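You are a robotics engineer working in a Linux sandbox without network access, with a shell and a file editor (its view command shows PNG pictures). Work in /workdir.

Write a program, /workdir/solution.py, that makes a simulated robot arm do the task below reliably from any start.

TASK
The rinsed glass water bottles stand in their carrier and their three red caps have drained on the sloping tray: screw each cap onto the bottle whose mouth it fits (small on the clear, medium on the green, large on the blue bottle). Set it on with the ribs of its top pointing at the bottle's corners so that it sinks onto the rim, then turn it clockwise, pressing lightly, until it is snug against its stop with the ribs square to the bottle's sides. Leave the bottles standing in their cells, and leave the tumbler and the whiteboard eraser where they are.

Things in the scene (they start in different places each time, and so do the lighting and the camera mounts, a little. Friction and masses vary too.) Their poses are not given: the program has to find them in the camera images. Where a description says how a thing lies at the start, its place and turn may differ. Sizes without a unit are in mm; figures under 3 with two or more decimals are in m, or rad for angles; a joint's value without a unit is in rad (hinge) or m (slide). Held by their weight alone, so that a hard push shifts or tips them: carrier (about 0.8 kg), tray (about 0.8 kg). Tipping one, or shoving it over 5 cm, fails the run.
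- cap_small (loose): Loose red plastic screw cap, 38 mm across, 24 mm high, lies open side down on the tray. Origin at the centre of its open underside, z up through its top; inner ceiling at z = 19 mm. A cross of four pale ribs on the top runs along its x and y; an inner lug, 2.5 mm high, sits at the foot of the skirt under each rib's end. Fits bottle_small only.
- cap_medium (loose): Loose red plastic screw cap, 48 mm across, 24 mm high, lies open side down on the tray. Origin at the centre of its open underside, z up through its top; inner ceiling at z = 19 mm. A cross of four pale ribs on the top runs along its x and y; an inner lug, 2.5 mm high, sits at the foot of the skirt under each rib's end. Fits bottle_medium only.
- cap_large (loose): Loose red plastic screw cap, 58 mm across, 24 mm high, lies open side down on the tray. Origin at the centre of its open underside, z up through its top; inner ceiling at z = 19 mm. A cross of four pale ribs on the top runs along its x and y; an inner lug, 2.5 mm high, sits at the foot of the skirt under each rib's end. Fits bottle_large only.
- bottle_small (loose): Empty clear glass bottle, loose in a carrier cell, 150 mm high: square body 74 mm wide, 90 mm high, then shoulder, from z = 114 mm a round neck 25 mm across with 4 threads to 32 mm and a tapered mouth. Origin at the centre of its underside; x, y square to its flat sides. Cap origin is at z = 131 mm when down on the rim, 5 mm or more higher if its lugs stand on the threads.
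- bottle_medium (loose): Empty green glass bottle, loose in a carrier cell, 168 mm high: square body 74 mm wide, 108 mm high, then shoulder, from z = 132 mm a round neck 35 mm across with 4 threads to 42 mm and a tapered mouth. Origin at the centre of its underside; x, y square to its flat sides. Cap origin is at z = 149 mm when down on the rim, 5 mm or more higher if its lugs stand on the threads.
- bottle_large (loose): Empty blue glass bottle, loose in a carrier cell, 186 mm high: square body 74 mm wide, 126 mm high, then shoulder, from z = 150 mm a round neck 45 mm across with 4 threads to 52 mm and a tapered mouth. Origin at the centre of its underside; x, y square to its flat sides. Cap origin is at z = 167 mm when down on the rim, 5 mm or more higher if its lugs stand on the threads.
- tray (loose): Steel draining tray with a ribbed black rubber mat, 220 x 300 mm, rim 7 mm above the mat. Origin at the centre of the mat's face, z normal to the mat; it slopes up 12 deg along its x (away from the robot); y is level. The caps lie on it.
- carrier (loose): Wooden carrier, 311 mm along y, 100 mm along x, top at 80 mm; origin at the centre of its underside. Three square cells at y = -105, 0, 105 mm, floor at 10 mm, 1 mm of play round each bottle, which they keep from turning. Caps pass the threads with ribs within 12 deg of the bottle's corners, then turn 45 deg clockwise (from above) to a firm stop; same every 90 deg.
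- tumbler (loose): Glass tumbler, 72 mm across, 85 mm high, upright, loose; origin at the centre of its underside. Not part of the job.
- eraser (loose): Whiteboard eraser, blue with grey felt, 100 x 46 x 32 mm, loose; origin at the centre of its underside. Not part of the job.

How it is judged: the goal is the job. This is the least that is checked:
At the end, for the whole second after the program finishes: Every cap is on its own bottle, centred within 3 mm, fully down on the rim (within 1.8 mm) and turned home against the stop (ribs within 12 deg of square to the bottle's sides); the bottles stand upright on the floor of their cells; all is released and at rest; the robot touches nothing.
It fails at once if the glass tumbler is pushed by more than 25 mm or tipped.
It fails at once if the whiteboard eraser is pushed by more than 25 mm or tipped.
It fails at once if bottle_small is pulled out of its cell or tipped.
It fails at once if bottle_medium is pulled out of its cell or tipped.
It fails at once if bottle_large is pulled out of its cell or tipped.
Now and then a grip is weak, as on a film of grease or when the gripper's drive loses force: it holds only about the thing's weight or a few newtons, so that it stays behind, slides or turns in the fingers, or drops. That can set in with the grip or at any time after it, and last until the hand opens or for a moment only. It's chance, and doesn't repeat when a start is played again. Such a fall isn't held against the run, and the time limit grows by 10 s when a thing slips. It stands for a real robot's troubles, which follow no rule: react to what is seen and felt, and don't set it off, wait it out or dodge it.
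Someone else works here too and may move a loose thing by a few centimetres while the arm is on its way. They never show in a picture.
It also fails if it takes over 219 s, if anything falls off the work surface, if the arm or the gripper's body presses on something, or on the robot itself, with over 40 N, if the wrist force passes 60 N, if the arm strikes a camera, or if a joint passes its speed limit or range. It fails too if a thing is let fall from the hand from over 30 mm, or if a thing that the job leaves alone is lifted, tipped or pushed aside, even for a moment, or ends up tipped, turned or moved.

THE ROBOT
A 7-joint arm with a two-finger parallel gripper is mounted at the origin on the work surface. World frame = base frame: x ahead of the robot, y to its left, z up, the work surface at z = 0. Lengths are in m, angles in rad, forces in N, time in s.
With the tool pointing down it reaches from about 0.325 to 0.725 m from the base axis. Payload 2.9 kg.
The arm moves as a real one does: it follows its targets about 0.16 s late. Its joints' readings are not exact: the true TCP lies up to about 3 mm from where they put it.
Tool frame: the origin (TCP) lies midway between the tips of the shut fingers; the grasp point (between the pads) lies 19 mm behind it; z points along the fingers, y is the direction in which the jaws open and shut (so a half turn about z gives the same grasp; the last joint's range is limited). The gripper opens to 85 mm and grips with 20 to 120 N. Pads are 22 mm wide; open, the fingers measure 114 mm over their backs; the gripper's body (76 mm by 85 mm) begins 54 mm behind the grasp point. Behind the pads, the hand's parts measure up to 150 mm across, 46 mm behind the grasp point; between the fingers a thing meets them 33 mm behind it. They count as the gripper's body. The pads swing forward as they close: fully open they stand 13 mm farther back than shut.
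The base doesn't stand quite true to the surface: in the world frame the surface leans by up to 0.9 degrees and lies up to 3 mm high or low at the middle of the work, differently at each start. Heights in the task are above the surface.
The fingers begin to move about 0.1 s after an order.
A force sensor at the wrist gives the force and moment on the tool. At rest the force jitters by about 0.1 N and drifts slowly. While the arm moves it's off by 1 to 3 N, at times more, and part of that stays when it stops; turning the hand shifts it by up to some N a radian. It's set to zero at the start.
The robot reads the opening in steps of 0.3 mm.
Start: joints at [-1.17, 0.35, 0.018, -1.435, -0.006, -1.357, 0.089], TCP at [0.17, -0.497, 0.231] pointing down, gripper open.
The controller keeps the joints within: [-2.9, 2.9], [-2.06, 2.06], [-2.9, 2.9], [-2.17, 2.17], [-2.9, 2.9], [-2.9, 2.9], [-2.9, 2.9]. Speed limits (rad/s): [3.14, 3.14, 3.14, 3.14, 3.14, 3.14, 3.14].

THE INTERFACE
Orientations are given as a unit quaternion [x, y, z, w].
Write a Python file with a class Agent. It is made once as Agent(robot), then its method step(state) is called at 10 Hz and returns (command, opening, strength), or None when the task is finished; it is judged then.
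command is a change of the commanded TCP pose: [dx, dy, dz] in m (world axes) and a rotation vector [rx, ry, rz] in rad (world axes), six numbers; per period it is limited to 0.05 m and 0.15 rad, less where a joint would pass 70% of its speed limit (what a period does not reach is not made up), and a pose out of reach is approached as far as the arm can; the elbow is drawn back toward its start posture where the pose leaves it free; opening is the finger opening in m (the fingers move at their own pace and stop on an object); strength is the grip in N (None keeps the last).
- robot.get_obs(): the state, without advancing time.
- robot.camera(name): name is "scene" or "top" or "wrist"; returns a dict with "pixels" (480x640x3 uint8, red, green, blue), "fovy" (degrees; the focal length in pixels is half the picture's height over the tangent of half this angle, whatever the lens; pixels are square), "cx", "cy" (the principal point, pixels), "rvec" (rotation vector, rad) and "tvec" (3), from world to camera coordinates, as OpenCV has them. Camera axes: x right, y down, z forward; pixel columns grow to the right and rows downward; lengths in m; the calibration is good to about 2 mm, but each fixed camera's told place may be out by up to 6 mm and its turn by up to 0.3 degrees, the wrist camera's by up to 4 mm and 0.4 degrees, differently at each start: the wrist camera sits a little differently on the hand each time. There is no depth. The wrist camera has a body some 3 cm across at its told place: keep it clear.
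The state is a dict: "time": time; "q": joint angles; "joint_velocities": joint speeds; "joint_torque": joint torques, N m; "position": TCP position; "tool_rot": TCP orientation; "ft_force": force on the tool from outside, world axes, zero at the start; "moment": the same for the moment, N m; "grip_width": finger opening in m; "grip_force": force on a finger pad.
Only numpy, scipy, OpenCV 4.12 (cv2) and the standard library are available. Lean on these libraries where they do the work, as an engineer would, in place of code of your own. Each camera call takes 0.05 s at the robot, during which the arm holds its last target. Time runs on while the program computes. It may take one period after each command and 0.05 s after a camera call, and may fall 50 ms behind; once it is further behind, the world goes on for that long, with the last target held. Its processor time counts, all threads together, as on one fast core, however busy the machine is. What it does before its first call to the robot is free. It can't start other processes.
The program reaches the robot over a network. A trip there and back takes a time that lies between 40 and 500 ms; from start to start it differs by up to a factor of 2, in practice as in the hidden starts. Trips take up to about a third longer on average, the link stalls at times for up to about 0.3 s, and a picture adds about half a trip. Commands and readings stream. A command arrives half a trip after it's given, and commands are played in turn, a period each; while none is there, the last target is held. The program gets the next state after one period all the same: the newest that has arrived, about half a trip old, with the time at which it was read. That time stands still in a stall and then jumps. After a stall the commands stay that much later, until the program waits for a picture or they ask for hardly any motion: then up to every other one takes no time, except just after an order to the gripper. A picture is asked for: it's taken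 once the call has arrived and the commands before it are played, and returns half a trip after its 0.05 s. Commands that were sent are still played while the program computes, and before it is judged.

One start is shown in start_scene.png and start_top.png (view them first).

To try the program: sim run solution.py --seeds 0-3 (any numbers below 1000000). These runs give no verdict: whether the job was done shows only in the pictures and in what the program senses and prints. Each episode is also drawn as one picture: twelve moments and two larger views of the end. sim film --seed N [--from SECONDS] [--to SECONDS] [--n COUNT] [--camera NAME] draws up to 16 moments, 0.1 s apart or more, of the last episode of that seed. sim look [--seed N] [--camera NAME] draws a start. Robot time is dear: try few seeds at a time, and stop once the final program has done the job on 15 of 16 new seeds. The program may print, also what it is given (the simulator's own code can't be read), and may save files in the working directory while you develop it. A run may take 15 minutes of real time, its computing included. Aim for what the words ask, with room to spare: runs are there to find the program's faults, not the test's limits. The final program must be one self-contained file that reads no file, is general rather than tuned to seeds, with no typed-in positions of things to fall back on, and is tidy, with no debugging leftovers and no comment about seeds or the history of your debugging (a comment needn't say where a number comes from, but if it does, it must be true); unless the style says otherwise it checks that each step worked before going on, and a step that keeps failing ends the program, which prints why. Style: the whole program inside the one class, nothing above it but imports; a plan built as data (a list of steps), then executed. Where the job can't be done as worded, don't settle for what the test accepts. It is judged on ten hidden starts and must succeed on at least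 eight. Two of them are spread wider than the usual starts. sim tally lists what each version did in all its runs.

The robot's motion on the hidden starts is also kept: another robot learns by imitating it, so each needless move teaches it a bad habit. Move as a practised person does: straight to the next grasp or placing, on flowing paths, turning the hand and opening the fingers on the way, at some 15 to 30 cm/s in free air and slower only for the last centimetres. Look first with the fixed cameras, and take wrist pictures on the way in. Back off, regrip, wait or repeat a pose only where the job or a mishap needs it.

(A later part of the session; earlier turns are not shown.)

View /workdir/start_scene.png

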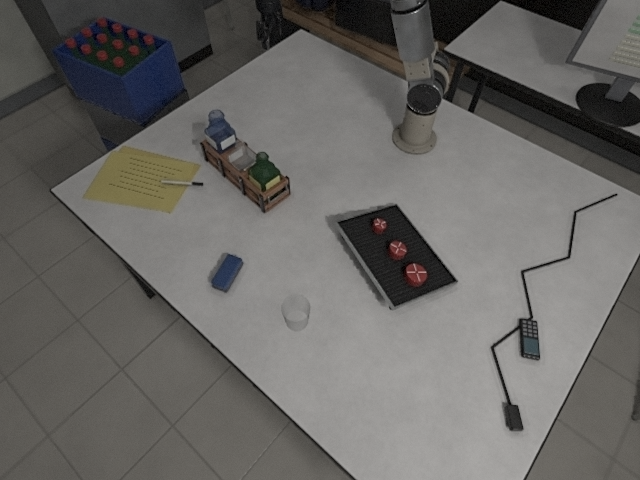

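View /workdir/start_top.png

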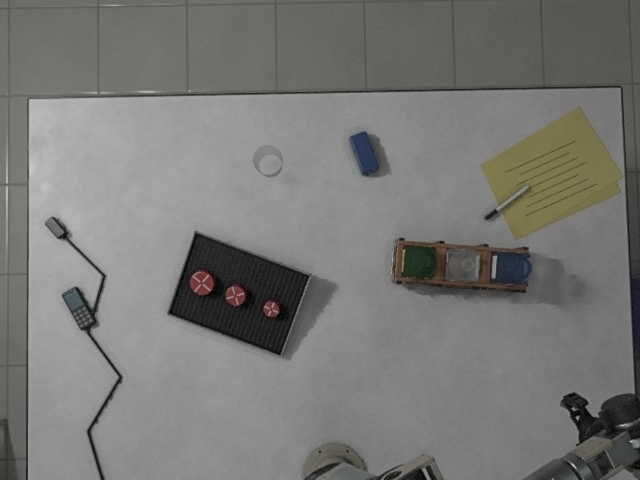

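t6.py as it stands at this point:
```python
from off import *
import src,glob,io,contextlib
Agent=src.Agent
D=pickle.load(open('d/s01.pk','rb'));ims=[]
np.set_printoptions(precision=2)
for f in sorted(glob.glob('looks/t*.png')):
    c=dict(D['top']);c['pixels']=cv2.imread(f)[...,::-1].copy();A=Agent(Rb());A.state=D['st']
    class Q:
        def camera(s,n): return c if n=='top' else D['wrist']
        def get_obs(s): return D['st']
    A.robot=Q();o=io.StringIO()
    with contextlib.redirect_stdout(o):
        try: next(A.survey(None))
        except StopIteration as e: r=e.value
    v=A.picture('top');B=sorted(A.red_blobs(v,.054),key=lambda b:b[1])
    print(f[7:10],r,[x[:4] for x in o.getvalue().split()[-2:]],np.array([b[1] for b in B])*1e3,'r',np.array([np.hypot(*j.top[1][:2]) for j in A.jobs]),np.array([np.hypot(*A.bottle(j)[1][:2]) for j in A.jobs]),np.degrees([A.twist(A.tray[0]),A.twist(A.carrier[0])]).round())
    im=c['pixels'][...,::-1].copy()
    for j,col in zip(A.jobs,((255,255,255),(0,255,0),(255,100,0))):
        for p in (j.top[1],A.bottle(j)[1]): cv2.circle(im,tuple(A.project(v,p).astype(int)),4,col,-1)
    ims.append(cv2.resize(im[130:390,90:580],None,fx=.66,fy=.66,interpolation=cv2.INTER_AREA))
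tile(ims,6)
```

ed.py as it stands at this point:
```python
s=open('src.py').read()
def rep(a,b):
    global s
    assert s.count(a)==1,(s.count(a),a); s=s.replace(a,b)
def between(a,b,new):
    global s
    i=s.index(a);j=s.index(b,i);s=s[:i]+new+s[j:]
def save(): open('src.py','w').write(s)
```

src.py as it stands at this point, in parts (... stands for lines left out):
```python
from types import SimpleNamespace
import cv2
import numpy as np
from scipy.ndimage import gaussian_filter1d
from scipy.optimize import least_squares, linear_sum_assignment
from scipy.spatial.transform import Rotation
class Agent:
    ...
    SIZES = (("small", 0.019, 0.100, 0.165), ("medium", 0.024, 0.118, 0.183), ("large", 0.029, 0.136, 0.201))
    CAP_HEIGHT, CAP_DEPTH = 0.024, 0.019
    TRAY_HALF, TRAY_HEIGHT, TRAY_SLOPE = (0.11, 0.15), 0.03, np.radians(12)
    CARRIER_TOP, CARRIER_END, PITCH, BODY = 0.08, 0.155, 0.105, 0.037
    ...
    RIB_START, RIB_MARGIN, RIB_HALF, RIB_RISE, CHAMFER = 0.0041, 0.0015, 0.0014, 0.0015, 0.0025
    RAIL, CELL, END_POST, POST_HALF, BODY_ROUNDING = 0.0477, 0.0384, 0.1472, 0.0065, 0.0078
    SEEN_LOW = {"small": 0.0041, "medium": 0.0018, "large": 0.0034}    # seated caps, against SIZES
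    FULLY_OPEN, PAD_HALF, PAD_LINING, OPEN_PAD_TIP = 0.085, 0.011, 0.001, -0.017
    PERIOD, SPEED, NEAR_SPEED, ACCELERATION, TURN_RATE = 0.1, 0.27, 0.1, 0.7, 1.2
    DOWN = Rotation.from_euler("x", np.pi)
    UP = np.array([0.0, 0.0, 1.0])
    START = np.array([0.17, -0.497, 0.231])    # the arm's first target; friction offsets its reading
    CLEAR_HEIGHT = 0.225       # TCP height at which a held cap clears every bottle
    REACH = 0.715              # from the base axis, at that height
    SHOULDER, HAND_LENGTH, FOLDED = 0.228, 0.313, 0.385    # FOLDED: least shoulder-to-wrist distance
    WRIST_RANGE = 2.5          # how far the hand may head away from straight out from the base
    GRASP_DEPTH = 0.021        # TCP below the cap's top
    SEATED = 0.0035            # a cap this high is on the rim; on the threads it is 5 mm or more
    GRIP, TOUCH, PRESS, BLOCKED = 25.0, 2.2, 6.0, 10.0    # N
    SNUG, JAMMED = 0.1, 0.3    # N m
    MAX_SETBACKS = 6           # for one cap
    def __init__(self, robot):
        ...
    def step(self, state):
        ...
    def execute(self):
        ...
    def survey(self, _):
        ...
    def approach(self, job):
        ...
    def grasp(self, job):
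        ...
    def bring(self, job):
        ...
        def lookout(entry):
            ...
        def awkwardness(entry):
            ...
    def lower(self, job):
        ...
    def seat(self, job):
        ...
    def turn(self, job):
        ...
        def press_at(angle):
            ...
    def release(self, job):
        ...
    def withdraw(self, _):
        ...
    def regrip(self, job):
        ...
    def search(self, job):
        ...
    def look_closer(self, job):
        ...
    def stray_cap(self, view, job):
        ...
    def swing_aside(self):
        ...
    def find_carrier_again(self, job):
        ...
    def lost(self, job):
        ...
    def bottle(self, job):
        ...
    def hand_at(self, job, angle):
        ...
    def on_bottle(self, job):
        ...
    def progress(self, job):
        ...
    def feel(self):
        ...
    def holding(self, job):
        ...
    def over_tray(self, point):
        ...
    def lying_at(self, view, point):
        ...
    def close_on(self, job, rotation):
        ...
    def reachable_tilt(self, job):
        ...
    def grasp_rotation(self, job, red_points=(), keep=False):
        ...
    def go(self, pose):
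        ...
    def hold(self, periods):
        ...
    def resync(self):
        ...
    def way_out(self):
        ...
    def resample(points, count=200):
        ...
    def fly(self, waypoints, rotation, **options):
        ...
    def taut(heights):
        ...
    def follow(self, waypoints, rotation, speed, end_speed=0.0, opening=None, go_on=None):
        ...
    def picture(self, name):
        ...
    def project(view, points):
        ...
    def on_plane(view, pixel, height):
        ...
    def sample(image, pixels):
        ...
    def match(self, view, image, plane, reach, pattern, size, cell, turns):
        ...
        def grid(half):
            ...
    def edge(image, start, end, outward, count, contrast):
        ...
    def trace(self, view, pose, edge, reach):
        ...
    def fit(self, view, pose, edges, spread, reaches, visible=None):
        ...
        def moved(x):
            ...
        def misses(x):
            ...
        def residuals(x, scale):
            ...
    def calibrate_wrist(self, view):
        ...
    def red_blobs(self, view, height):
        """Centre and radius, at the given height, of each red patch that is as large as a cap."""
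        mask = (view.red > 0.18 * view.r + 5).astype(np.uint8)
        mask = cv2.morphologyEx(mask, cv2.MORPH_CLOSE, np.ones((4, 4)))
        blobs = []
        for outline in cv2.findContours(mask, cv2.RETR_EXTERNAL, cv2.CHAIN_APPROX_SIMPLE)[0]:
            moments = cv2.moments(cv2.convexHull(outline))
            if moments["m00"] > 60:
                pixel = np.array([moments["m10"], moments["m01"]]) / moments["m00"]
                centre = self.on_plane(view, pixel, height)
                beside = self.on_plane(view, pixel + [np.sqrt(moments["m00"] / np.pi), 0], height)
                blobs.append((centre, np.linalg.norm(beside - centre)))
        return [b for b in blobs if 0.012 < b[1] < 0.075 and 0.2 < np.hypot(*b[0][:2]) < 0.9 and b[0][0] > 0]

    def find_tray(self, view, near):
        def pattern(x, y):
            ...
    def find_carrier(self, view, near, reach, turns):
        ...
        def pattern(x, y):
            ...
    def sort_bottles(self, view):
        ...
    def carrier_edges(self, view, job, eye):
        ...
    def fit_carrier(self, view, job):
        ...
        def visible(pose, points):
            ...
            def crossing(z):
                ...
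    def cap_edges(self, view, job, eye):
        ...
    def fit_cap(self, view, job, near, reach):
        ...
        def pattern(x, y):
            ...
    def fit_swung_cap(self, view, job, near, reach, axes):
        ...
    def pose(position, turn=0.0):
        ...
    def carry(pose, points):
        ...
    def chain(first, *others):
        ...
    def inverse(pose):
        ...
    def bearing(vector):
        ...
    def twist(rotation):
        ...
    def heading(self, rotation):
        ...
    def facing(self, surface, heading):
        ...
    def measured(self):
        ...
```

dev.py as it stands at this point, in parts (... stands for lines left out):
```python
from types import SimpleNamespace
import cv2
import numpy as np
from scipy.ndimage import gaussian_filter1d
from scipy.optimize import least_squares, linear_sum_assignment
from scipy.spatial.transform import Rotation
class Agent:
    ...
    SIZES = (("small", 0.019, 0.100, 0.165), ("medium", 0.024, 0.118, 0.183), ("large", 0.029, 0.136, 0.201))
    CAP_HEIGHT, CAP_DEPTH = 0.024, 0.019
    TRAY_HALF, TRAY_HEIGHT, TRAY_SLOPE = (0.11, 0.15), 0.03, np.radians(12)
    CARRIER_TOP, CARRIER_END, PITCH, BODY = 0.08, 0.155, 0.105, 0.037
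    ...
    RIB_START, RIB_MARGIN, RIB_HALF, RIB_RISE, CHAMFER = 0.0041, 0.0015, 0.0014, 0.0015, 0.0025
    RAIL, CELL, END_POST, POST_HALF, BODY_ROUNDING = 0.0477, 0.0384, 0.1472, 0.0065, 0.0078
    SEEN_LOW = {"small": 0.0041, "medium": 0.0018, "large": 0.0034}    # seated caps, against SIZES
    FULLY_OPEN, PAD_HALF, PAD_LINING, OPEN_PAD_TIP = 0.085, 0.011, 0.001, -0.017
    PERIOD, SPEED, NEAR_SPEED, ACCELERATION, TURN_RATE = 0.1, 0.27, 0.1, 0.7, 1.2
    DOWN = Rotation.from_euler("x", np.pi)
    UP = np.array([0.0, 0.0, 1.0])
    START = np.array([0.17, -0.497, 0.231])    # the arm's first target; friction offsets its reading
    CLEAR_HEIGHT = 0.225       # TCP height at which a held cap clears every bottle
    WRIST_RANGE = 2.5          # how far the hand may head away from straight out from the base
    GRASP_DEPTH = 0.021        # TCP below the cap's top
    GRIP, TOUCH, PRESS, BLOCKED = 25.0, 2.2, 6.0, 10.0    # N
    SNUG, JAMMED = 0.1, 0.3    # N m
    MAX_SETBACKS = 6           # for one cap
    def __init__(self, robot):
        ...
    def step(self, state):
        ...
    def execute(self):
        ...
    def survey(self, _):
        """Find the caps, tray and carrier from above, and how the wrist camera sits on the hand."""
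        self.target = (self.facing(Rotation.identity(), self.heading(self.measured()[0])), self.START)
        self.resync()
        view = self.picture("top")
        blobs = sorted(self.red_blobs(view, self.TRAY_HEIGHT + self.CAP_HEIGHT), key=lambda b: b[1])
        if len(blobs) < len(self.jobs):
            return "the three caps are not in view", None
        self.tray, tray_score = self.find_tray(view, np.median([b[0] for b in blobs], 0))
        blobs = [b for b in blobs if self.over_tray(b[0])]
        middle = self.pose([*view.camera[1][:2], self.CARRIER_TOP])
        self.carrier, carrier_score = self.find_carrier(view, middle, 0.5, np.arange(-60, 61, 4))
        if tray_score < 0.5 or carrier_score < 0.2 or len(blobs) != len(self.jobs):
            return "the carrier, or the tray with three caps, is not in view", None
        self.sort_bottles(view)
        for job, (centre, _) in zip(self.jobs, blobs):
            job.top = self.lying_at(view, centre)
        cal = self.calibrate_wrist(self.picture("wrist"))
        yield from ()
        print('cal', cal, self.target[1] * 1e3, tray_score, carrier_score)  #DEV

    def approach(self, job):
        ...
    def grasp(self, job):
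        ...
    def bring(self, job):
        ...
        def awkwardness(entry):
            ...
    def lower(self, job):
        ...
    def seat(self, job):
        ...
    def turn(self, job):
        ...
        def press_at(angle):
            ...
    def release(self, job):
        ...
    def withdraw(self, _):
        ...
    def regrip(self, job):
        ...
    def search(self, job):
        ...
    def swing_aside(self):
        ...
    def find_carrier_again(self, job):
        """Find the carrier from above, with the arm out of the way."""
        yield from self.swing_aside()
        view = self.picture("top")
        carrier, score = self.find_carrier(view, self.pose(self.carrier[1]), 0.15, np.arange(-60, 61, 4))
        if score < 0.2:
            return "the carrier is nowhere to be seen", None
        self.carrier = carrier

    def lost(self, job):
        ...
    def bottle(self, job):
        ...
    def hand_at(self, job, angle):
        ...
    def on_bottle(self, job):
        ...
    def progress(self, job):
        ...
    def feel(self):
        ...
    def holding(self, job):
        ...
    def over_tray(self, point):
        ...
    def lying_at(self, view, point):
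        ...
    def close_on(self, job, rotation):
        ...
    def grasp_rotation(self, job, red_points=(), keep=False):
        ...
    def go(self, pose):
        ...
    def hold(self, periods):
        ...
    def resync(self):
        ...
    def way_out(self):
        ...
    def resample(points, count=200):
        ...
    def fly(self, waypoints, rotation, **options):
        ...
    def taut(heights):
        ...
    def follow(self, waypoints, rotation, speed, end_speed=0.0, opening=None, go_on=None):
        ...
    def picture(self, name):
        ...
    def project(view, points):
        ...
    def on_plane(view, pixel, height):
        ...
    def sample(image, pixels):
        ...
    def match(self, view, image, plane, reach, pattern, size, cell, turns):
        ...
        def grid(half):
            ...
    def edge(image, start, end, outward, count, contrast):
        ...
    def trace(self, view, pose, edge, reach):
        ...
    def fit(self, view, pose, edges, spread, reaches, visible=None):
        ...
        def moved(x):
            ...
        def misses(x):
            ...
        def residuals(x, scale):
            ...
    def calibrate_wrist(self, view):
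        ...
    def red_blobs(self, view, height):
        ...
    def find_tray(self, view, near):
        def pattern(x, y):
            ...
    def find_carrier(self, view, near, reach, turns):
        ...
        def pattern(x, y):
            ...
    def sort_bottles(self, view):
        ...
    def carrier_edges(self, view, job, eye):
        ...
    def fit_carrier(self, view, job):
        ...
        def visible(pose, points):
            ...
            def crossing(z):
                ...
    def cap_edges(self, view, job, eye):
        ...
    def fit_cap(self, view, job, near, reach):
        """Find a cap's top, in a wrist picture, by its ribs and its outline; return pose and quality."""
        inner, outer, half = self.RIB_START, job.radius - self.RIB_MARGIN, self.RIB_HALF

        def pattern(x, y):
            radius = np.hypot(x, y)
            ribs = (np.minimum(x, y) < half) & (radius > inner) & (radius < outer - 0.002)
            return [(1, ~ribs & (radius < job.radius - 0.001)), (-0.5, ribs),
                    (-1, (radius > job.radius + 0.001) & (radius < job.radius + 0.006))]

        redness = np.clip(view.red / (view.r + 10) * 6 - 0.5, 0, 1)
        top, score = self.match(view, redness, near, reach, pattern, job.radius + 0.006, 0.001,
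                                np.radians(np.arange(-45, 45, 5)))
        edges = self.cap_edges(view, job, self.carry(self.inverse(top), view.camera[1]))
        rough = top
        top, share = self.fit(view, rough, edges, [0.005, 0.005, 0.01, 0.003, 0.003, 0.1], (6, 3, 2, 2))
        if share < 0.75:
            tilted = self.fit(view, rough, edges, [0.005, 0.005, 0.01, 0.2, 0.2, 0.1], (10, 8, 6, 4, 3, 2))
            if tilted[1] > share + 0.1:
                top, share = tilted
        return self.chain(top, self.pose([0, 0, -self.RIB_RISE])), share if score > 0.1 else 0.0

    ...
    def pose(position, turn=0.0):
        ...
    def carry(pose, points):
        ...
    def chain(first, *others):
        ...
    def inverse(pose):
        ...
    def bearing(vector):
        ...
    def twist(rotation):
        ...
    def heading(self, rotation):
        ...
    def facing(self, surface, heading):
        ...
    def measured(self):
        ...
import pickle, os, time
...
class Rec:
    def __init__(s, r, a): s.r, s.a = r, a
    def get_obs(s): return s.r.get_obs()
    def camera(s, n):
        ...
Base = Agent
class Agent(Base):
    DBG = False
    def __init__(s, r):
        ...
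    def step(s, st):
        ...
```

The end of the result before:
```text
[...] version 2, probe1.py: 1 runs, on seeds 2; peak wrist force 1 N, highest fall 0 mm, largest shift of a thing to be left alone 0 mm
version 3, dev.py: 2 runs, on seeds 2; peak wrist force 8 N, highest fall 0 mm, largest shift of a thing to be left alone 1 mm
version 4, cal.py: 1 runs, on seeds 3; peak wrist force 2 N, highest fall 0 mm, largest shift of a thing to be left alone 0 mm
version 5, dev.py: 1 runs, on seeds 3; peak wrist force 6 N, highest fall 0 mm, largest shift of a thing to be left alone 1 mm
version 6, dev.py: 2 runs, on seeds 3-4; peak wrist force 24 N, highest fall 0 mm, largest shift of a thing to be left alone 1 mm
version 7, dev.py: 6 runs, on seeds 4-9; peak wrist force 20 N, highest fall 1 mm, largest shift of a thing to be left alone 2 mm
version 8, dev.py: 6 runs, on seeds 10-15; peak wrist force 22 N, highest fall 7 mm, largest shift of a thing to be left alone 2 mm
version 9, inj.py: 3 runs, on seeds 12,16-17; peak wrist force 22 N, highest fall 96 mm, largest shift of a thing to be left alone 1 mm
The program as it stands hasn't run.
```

```bash
cd /workdir; cp src.py src_v9.py; python t6.py > t6_a.txt; python - <<'E'
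from ed import *
import ed
rep("mask = (view.red > 0.18 * view.r + 5).astype(np.uint8)","mask = (view.red > 0.1 * view.r + 5).astype(np.uint8)")
save()
E
python t6.py > t6_b.txt; paste <(cut -c1-55 t6_a.txt) <(cut -c1-70 t6_b.txt)
```

```text
100 None ['0.81', '0.35'] [20.78 25.58 29.99] r [0.6  0	100 None ['0.81', '0.35'] [22.79 27.51 32.55] r [0.6  0.6  0.62] [0.5 
101 None ['0.92', '0.48'] [23.34 28.55 34.08] r [0.5  0	101 None ['0.93', '0.48'] [24.66 29.55 35.08] r [0.5  0.45 0.56] [0.55
102 None ['0.91', '0.59'] [20.59 26.17 30.79] r [0.55 0	102 None ['0.91', '0.59'] [22.2  27.88 32.41] r [0.55 0.55 0.55] [0.6 
103 None ['0.94', '0.56'] [22.39 28.65 33.6 ] r [0.56 0	103 None ['0.94', '0.56'] [23.89 29.86 34.63] r [0.56 0.59 0.57] [0.63
104 None ['0.93', '0.56'] [22.23 27.74 32.75] r [0.68 0	104 None ['0.93', '0.56'] [23.62 29.1  34.07] r [0.68 0.74 0.63] [0.57
105 None ['0.96', '0.56'] [22.01 27.58 32.68] r [0.62 0	105 None ['0.96', '0.56'] [23.16 28.45 33.61] r [0.62 0.61 0.61] [0.46
106 None ['0.92', '0.60'] [22.25 28.09 33.29] r [0.57 0	106 None ['0.92', '0.60'] [23.09 29.08 34.25] r [0.57 0.58 0.6 ] [0.61
107 None ['0.91', '0.63'] [21.92 27.58 32.4 ] r [0.56 0	107 None ['0.91', '0.63'] [22.94 28.44 33.38] r [0.56 0.54 0.54] [0.56
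108 None ['0.95', '0.42'] [22.18 28.07 33.25] r [0.5  0	108 None ['0.94', '0.42'] [23.5  29.08 34.12] r [0.5  0.49 0.5 ] [0.55
109 None ['0.93', '0.51'] [22.95 28.6  33.77] r [0.62 0	109 None ['0.93', '0.51'] [23.96 29.55 34.58] r [0.62 0.66 0.7 ] [0.72
110 None ['0.94', '0.52'] [22.13 28.05 32.83] r [0.54 0	110 None ['0.94', '0.52'] [23.13 28.95 33.78] r [0.54 0.57 0.55] [0.71
111 None ['0.86', '0.69'] [21.75 27.17 32.39] r [0.61 0	111 None ['0.86', '0.69'] [23.03 28.55 33.41] r [0.61 0.7  0.65] [0.48
112 None ['0.87', '0.57'] [21.14 26.55 32.47] r [0.55 0	112 None ['0.87', '0.57'] [22.85 28.   33.42] r [0.55 0.61 0.51] [0.6 
113 None ['0.89', '0.47'] [20.16 26.48 31.44] r [0.56 0	113 None ['0.89', '0.47'] [22.41 28.26 32.84] r [0.56 0.51 0.46] [0.65
114 None ['0.94', '0.57'] [22.83 28.   33.79] r [0.58 0	114 None ['0.95', '0.57'] [24.09 28.93 34.75] r [0.58 0.59 0.59] [0.65
115 None ['0.93', '0.38'] [22.81 28.05 33.58] r [0.73 0	115 None ['0.94', '0.38'] [24.12 29.05 34.38] r [0.73 0.61 0.66] [0.64
116 None ['0.93', '0.42'] [21.59 26.86 31.48] r [0.54 0	116 None ['0.93', '0.42'] [23.32 28.52 33.52] r [0.54 0.48 0.6 ] [0.59
117 None ['0.94', '0.56'] [22.17 27.38 32.81] r [0.64 0	117 None ['0.94', '0.56'] [23.48 28.98 33.79] r [0.64 0.7  0.59] [0.63
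118 None ['0.92', '0.55'] [22.61 28.23 33.04] r [0.53 0	118 None ['0.92', '0.55'] [23.67 29.02 33.65] r [0.53 0.49 0.46] [0.6 
119 None ['0.82', '0.66'] [20.5  23.99 31.45] r [0.48 0	119 None ['0.82', '0.66'] [22.51 28.42 33.26] r [0.48 0.62 0.55] [0.52
120 None ['0.93', '0.60'] [22.21 27.71 32.6 ] r [0.55 0	120 None ['0.93', '0.60'] [23.3  28.65 33.51] r [0.55 0.56 0.55] [0.58
121 None ['0.92', '0.49'] [20.17 26.44 31.52] r [0.52 0	121 None ['0.92', '0.49'] [22.03 27.97 33.12] r [0.52 0.48 0.5 ] [0.52
122 None ['0.91', '0.36'] [20.89 26.01 30.42] r [0.57 0	122 None ['0.91', '0.36'] [22.42 27.7  32.41] r [0.57 0.54 0.53] [0.63
123 None ['0.93', '0.60'] [22.89 28.4  33.29] r [0.58 0	123 None ['0.93', '0.60'] [23.82 29.5  34.42] r [0.58 0.61 0.59] [0.58
124 None ['0.95', '0.54'] [21.69 27.8  32.81] r [0.64 0	124 None ['0.95', '0.54'] [23.07 28.91 33.83] r [0.64 0.64 0.63] [0.71
125 None ['0.94', '0.39'] [20.77 25.98 31.91] r [0.68 0	125 None ['0.94', '0.39'] [22.77 28.05 33.58] r [0.68 0.68 0.67] [0.61
126 None ['0.90', '0.69'] [22.29 27.45 32.33] r [0.5  0	126 None ['0.90', '0.69'] [23.59 28.56 33.57] r [0.5  0.48 0.52] [0.58
127 None ['0.93', '0.55'] [21.39 26.52 31.72] r [0.51 0	127 None ['0.93', '0.55'] [22.83 28.18 33.51] r [0.51 0.57 0.54] [0.49
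128 None ['0.90', '0.64'] [22.83 27.89 33.38] r [0.54 0	128 None ['0.90', '0.64'] [23.61 28.71 34.36] r [0.54 0.49 0.58] [0.6 
129 None ['0.93', '0.61'] [22.73 27.98 32.99] r [0.53 0	129 None ['0.94', '0.61'] [23.79 28.68 34.01] r [0.53 0.51 0.51] [0.65
130 None ['0.88', '0.62'] [22.76 28.29 32.56] r [0.55 0	130 None ['0.88', '0.62'] [24.01 29.13 33.56] r [0.55 0.53 0.51] [0.56
131 None ['0.92', '0.62'] [22.   27.58 32.89] r [0.57 0	131 None ['0.92', '0.62'] [23.25 28.6  33.8 ] r [0.57 0.55 0.61] [0.61
132 None ['0.94', '0.48'] [22.86 27.81 33.19] r [0.65 0	132 None ['0.94', '0.48'] [24.08 29.12 34.23] r [0.65 0.6  0.62] [0.55
133 None ['0.91', '0.58'] [20.09 26.05 30.95] r [0.55 0	133 None ['0.91', '0.58'] [22.35 27.73 32.47] r [0.55 0.54 0.55] [0.64
134 None ['0.92', '0.57'] [21.91 23.5  33.06] r [0.65 0	134 None ['0.92', '0.57'] [23.16 26.42 34.11] r [0.65 0.64 0.67] [0.5 
135 None ['0.93', '0.57'] [21.22 26.14 31.12] r [0.66 0	135 None ['0.94', '0.57'] [22.83 27.76 32.96] r [0.66 0.62 0.7 ] [0.51
136 None ['0.86', '0.64'] [20.49 26.2  30.76] r [0.58 0	136 None ['0.86', '0.64'] [22.46 28.03 32.96] r [0.58 0.51 0.45] [0.55
137 None ['0.91', '0.57'] [22.14 27.49 32.23] r [0.66 0	137 None ['0.91', '0.57'] [23.31 28.44 33.32] r [0.66 0.6  0.55] [0.7 
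138 None ['0.64', '0.47'] [19.04 25.62 30.47] r [0.6  0	138 None ['0.64', '0.47'] [21.78 27.73 32.38] r [0.6  0.55 0.49] [0.57
139 None ['0.81', '0.62'] [20.97 25.11 31.22] r [0.54 0	139 None ['0.81', '0.62'] [22.74 27.4  32.98] r [0.54 0.66 0.59] [0.45
140 None ['0.93', '0.54'] [22.77 28.32 33.7 ] r [0.5  0	140 None ['0.93', '0.54'] [24.03 29.4  34.39] r [0.5  0.49 0.52] [0.58
141 None ['0.89', '0.54'] [22.41 27.63 33.61] r [0.59 0	141 None ['0.89', '0.54'] [23.92 29.   34.49] r [0.59 0.53 0.55] [0.6 
142 None ['0.89', '0.55'] [22.16 27.61 32.05] r [0.57 0	142 None ['0.89', '0.55'] [23.74 29.06 33.87] r [0.57 0.61 0.54] [0.49
143 None ['0.85', '0.28'] [18.81 25.91 30.48] r [0.56 0	143 None ['0.85', '0.28'] [22.16 27.63 32.89] r [0.56 0.46 0.51] [0.55
144 None ['0.93', '0.39'] [21.63 26.05 31.81] r [0.62 0	144 None ['0.93', '0.39'] [23.41 28.18 33.2 ] r [0.62 0.58 0.67] [0.51
145 None ['0.95', '0.57'] [22.22 28.24 33.18] r [0.52 0	145 None ['0.95', '0.57'] [23.56 29.17 34.02] r [0.52 0.55 0.53] [0.52
146 None ['0.94', '0.56'] [21.78 26.65 32.06] r [0.5  0	146 None ['0.94', '0.56'] [23.22 28.47 33.45] r [0.5  0.5  0.52] [0.62
147 None ['0.90', '0.60'] [21.96 28.04 33.01] r [0.58 0	147 None ['0.90', '0.60'] [23.34 28.97 33.88] r [0.58 0.62 0.59] [0.48
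148 None ['0.94', '0.61'] [22.48 28.4  33.26] r [0.57 0	148 None ['0.94', '0.61'] [23.67 29.37 33.98] r [0.57 0.66 0.61] [0.56
149 None ['0.93', '0.67'] [22.82 27.37 32.93] r [0.58 0	149 None ['0.93', '0.67'] [23.89 28.48 33.99] r [0.58 0.56 0.62] [0.55
150 None ['0.90', '0.62'] [21.95 27.51 32.51] r [0.72 0	150 None ['0.90', '0.62'] [23.71 29.07 33.99] r [0.72 0.65 0.58] [0.5 
151 None ['0.85', '0.41'] [20.15 26.1  30.02] r [0.49 0	151 None ['0.85', '0.41'] [22.15 27.76 31.89] r [0.49 0.51 0.48] [0.58
152 None ['0.93', '0.58'] [22.89 28.24 32.98] r [0.64 0	152 None ['0.93', '0.58'] [23.76 29.16 33.98] r [0.64 0.65 0.64] [0.51
153 None ['0.92', '0.42'] [21.11 25.98 30.92] r [0.65 0	153 None ['0.92', '0.42'] [22.61 27.38 32.89] r [0.65 0.64 0.67] [0.51
154 None ['0.91', '0.60'] [21.89 27.54 32.46] r [0.65 0	154 None ['0.91', '0.60'] [23.01 28.55 33.87] r [0.65 0.68 0.71] [0.54
155 None ['0.96', '0.59'] [22.44 28.06 32.63] r [0.61 0	155 None ['0.96', '0.59'] [23.62 29.16 33.98] r [0.62 0.61 0.63] [0.43
156 None ['0.92', '0.50'] [22.22 28.41 33.18] r [0.49 0	156 None ['0.92', '0.50'] [23.04 29.17 34.19] r [0.49 0.55 0.52] [0.55
157 None ['0.91', '0.60'] [22.12 27.31 32.46] r [0.46 0	157 None ['0.91', '0.60'] [23.38 28.8  33.3 ] r [0.46 0.45 0.45] [0.67
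158 None ['0.95', '0.35'] [21.73 25.77 32.95] r [0.53 0	158 None ['0.95', '0.35'] [23.49 27.61 34.26] r [0.53 0.53 0.55] [0.6 
159 None ['0.92', '0.57'] [22.25 28.07 33.46] r [0.48 0	159 None ['0.92', '0.57'] [23.64 29.13 34.09] r [0.48 0.6  0.53] [0.54
```

```bash
cd /workdir; python - <<'E'
from ed import *
import ed
rep("view.red / (view.r + 10) * 6 - 0.5","view.red / (view.r + 10) * 7 - 0.5")
rep("tray_score < 0.5 or carrier_score < 0.2","tray_score < 0.4 or carrier_score < 0.15")
rep("if score < 0.2:","if score < 0.15:")
save()
E
cat src.py dev.part > dev.py; for s in 119 104 109; do sim run dev.py --seeds $s | grep -v 'bias\|drawn\|printed'; done
```

```text
seed 119: ran (58.83 s, 0.4 s of it while the program computed)
  peaks (forces smoothed over 0.04 s; joint_speed as a share of its limit): {'wrist_N': 23.17, 'joint_speed': 0.28}
    cal 1.0 [ 170. -497.  231.] 0.8120645880699158 0.728157639503479
    cap small 0.98 [ 1.15 -1.48  1.03] [435.14 209.78  55.05]
    held 0.85 [  0.41   0.44 -21.74] [ 0.13 -0.07 -0.05] carrier 0.93 [ 2.99 -3.33 -0.46] [ 470.65 -140.06   79.54] [-8.63  0.19  0.43]
    seated 0.6 -1.7 [-0.38 -0.26  5.23]
    turned [-4.39 -2.62] [ 0.06  0.02 18.06]
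    final 0.92 [ 0.56 -1.1   0.56] [-1.12 -0.12  0.2 ]
    cap medium 0.92 [ 1.55 -1.28  2.19] [489.48 373.6   56.37]
    held 0.8 [ -0.82   0.36 -20.59] [ 0.08 -0.13  0.21] carrier 0.9 [-1.95  0.6  -0.83] [ 468.71 -139.46   78.71] [-8.72 -0.18  0.77]
    seated -1.0 -2.7 [0.13 0.17 3.16]
    turned [-4.16 -1.84] [ 4.07 -0.52  7.29]
    final 0.88 [ 1.48 -0.66  0.04] [-0.95 -0.05 -0.04]
    cap large 0.96 [ 1.76 -0.67  2.47] [464.44 295.29  56.72]
    held 0.86 [ -0.42   0.43 -20.52] [ 0.19 -0.12  0.37] carrier 0.9 [-0.95  0.66 -0.69] [ 467.76 -138.79   78.02] [-8.72 -0.12  0.8 ]
    seated 1.1 -1.5 [ 0.04 -0.22  4.2 ]
    turned [-3.94 -1.96] [ 2.82 -1.23 10.18]
    final 0.89 [ 1.46 -0.48  1.69] [-0.29 -0.01 -0.06]
    All three caps are screwed on.
    grasp Fz -1.0..0.6 lat 1.7; bring Fz -1.1..6.5 lat 2.2; seat Fz -0.6..1.1 lat 1.4; turn Fz 1.0..22.7 lat 4.1; 
    saved r2042275
1 run
seed 104: ran (55.77 s, 0.33 s of it while the program computed)
  peaks (forces smoothed over 0.04 s; joint_speed as a share of its limit): {'wrist_N': 19.94, 'joint_speed': 0.31}
    cal 1.0 [ 170. -497.  231.] 0.9168062210083008 0.6388674974441528
    cap small 0.86 [7.16 3.76 3.84] [566.92 340.65  57.64]
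    held 0.78 [ -0.33   0.09 -19.1 ] [ 0.14  0.18 -0.54] carrier 1.0 [ 4.94 -0.73 -1.24] [ 535.18 -257.69   78.76] [-9.04  0.09  0.55]
    seated -0.3 -1.8 [-1.2   0.19  2.61]
    turned [-5.08 -3.6 ] [-1.9   1.29 17.25]
    final 0.89 [ 0.85  1.09 -0.14] [-0.45  0.09 -0.09]
    cap medium 0.83 [7.3  3.5  4.69] [573.67 429.25  58.58]
    held 0.77 [ -1.65   0.05 -19.85] [-0.04 -0.01  0.01] carrier 0.97 [ 2.02 -0.56 -0.51] [ 537.2  -258.25   78.25] [-9.02 -0.05  0.44]
    seated -0.7 -2.0 [0.22 0.35 3.23]
    turned [-3.48 -1.82] [ 0.39  0.52 10.61]
    final 0.81 [ 0.85 -0.37  0.41] [ 0.56  0.08 -0.1 ]
    cap large 0.92 [8.37 3.55 4.17] [561.3  251.46  57.85]
    held 0.74 [  0.04   0.22 -19.64] [0.12 0.06 0.03] carrier 0.84 [-0.97  0.86 -0.02] [ 536.23 -257.4    78.22] [-8.96  0.3   0.65]
    seated 1.0 -0.9 [-0.05  1.77  3.48]
    turned [-3.48 -1.81] [ 0.76  0.09 10.27]
    final 0.86 [ 1.33 -0.29  1.52] [-0.65  0.12 -0.19]
    All three caps are screwed on.
    grasp Fz -0.7..0.5 lat 1.0; bring Fz -1.6..12.2 lat 4.2; seat Fz -0.9..1.4 lat 1.2; turn Fz 2.3..20.3 lat 3.1; 
    saved r2052986
1 run
seed 109: ran (53.45 s, 0.31 s of it while the program computed)
  peaks (forces smoothed over 0.04 s; joint_speed as a share of its limit): {'wrist_N': 20.96, 'joint_speed': 0.28}
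    cal 0.9852941176470589 [ 170. -497.  231.] 0.9448193907737732 0.541023850440979
    cap small 0.97 [ 3.65 12.73  9.16] [ 593.3  -202.93   61.73]
    held 0.94 [ -1.6    0.5  -19.14] [-0.24 -0.04 -0.19] carrier 0.99 [ 3.81 13.29  1.92] [660.82  93.88  81.92] [-4.17 -0.32  0.02]
    seated -1.0 -2.7 [-0.48 -0.98  2.33]
    turned [-4.62 -2.6 ] [-2.95 -2.1  10.94]
    final 0.88 [-0.49  0.91 -0.79] [ 1.26  0.03 -0.25]
    cap medium 0.94 [ 3.73 13.53 10.62] [ 600.83 -285.37   63.54]
    held 0.88 [ -1.54   0.28 -19.45] [-0.28  0.13 -0.26] carrier 0.96 [ 2.17 -0.24  2.  ] [662.99  93.64  83.92] [-4.38 -0.33 -0.08]
    seated -1.4 -3.1 [-1.01 -0.81  2.57]
    turned [-4.16 -2.17] [-5.51 -0.33 13.62]
    final 0.9 [-1.21  1.08 -1.29] [ 0.9  -0.2  -0.11]
    cap large 0.94 [ 3.16 13.09 10.74] [ 607.96 -367.87   64.07]
    held 0.93 [ -0.98   0.35 -20.38] [-0.12 -0.08  0.01] carrier 0.9 [-0.91  0.58 -0.58] [662.08  94.22  83.35] [-4.34 -0.25 -0.39]
    seated 1.4 -0.9 [-0.46 -1.11  3.56]
    turned [-3.71 -1.17] [-2.02 -2.52  9.86]
    final 0.88 [-0.49  0.29  0.08] [ 2.43 -0.18 -0.04]
    All three caps are screwed on.
    grasp Fz -0.3..0.7 lat 1.0; bring Fz -1.6..5.8 lat 2.4; seat Fz -1.1..1.7 lat 1.5; turn Fz 2.0..17.9 lat 7.6; WEAK at 43.9 +3.5 g=9.4; 
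    saved r2063769
1 run
```

```bash
cd /workdir; cat pl.py | head -30; python pl.py r2042275 0 60
```

View /workdir/m.png

```text
import pickle,sys,numpy as np,cv2
from scipy.spatial.transform import Rotation as R
log=pickle.load(open('d/'+sys.argv[1]+'.pk','rb'))[0]
t0,t1=float(sys.argv[2]),float(sys.argv[3]);D=R.from_euler('x',np.pi)
L=[l for l in log if t0<=l[0]['time']<=t1];t=np.array([l[0]['time'] for l in L])
y=lambda q:(R.from_quat(q)*D).as_euler('zyx',degrees=True)
g=lambda k:np.array([l[0][k] for l in L])
sp=np.array([l[5] for l in L]);cmd=(np.array([l[1] for l in L])-sp)*1e3;me=(g('position')-sp)*1e3
cols=[(0,0,255),(0,160,0),(255,0,0),(0,170,200),(200,0,200),(200,200,0),(0,0,0)]
W,H=1900,230
def panel(name,series,lo,hi,step):
    im=np.full((H,W,3),255,np.uint8);X=lambda t:((t-t0)/(t1-t0)*(W-1));Y=lambda v:np.clip((hi-v)/(hi-lo)*(H-1),-5,H+5)
    for v in np.arange(np.ceil(lo/step)*step,hi,step): cv2.line(im,(0,int(Y(v))),(W,int(Y(v))),(225,)*3);cv2.putText(im,'%g'%round(v,3),(0,int(Y(v))),0,.4,(0,0,0))
    for s in np.arange(np.ceil(t0),t1): cv2.line(im,(int(X(s)),0),(int(X(s)),H),(225,)*3);cv2.putText(im,'%d'%s,(int(X(s)),H-3),0,.4,(0,0,0))
    for i in range(1,len(L)):
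        if L[i][4]!=L[i-1][4]: cv2.putText(im,'|'+L[i][4],(int(X(t[i]))-2,12),0,.45,(90,90,90))
    for A,th in series:
        for k in range(A.shape[1]): cv2.polylines(im,[np.c_[X(t),Y(A[:,k])].astype(np.int32)],False,cols[k],th,cv2.LINE_AA)
    cv2.putText(im,name,(40,30),0,.6,(0,0,0));im[-1]=0;return im
q=g('q');yw=y(g('tool_rot'));yc=y(np.array([l[2] for l in L]))
cv2.imwrite('m.png',np.vstack([panel('pos',[(cmd,1),(me,2)],-8,28,4),panel('F',[(g('ft_force'),2)],-10,20,5),panel('Mz*100, width, gripF',[(np.c_[g('moment')[:,2]*100,g('grip_width')*1e3,g('grip_force')],2)],-10,70,10),panel('yaw, tilts*10',[(yw*[1,10,10],2),(yc*[1,10,10],1)],-180,180,45),panel('qd',[(g('joint_velocities'),1)],-.3,.3,.1)]))
```

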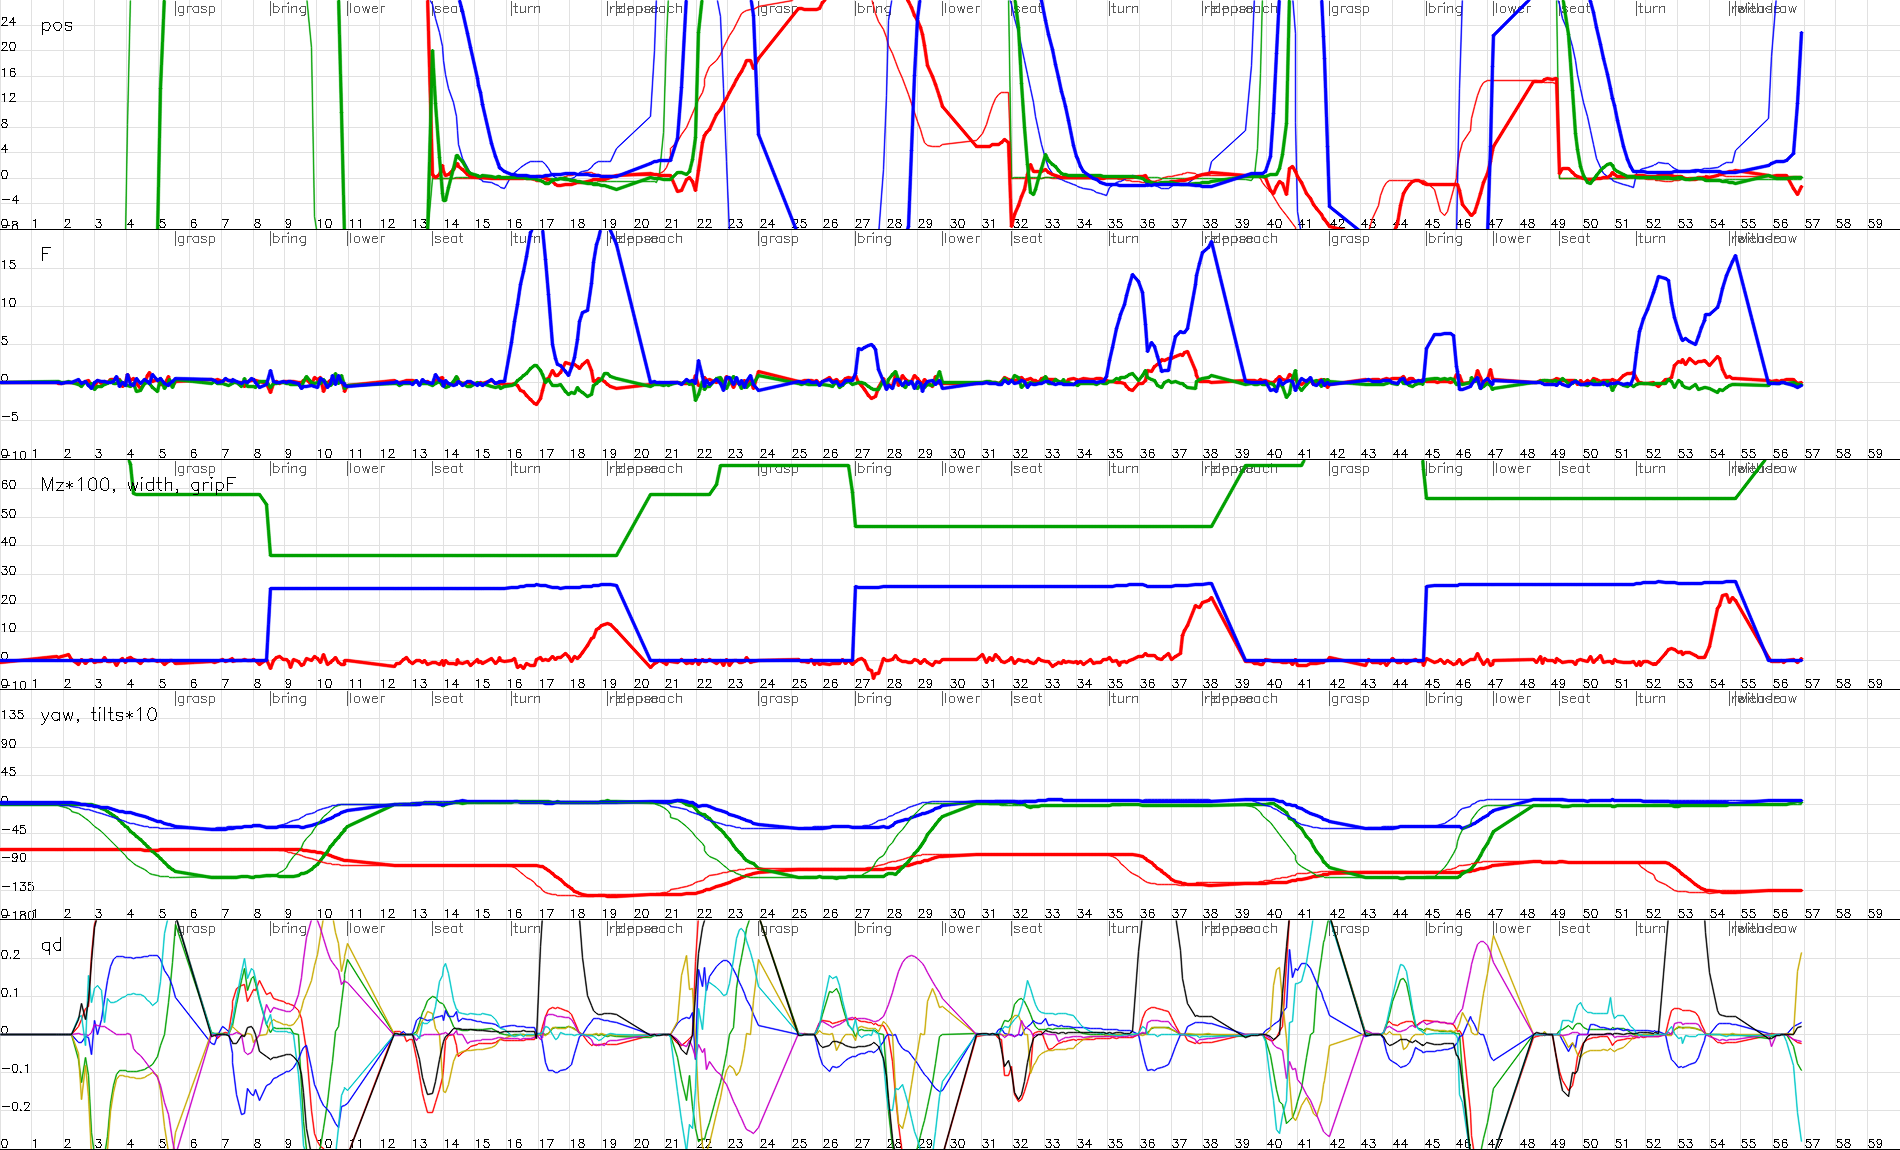

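```bash
cd /workdir; python pl.py r2042275 14 21; cp m.png m1.png; python pl.py r2042275 33 40; cp m.png m2.png;python pl.py r2063769 12 20; python -c "
import cv2,numpy as np
cv2.imwrite('m.png',np.vstack([cv2.imread(f)[:460] for f in ('m1.png','m2.png','m.png')]))"
```

View /workdir/m.png

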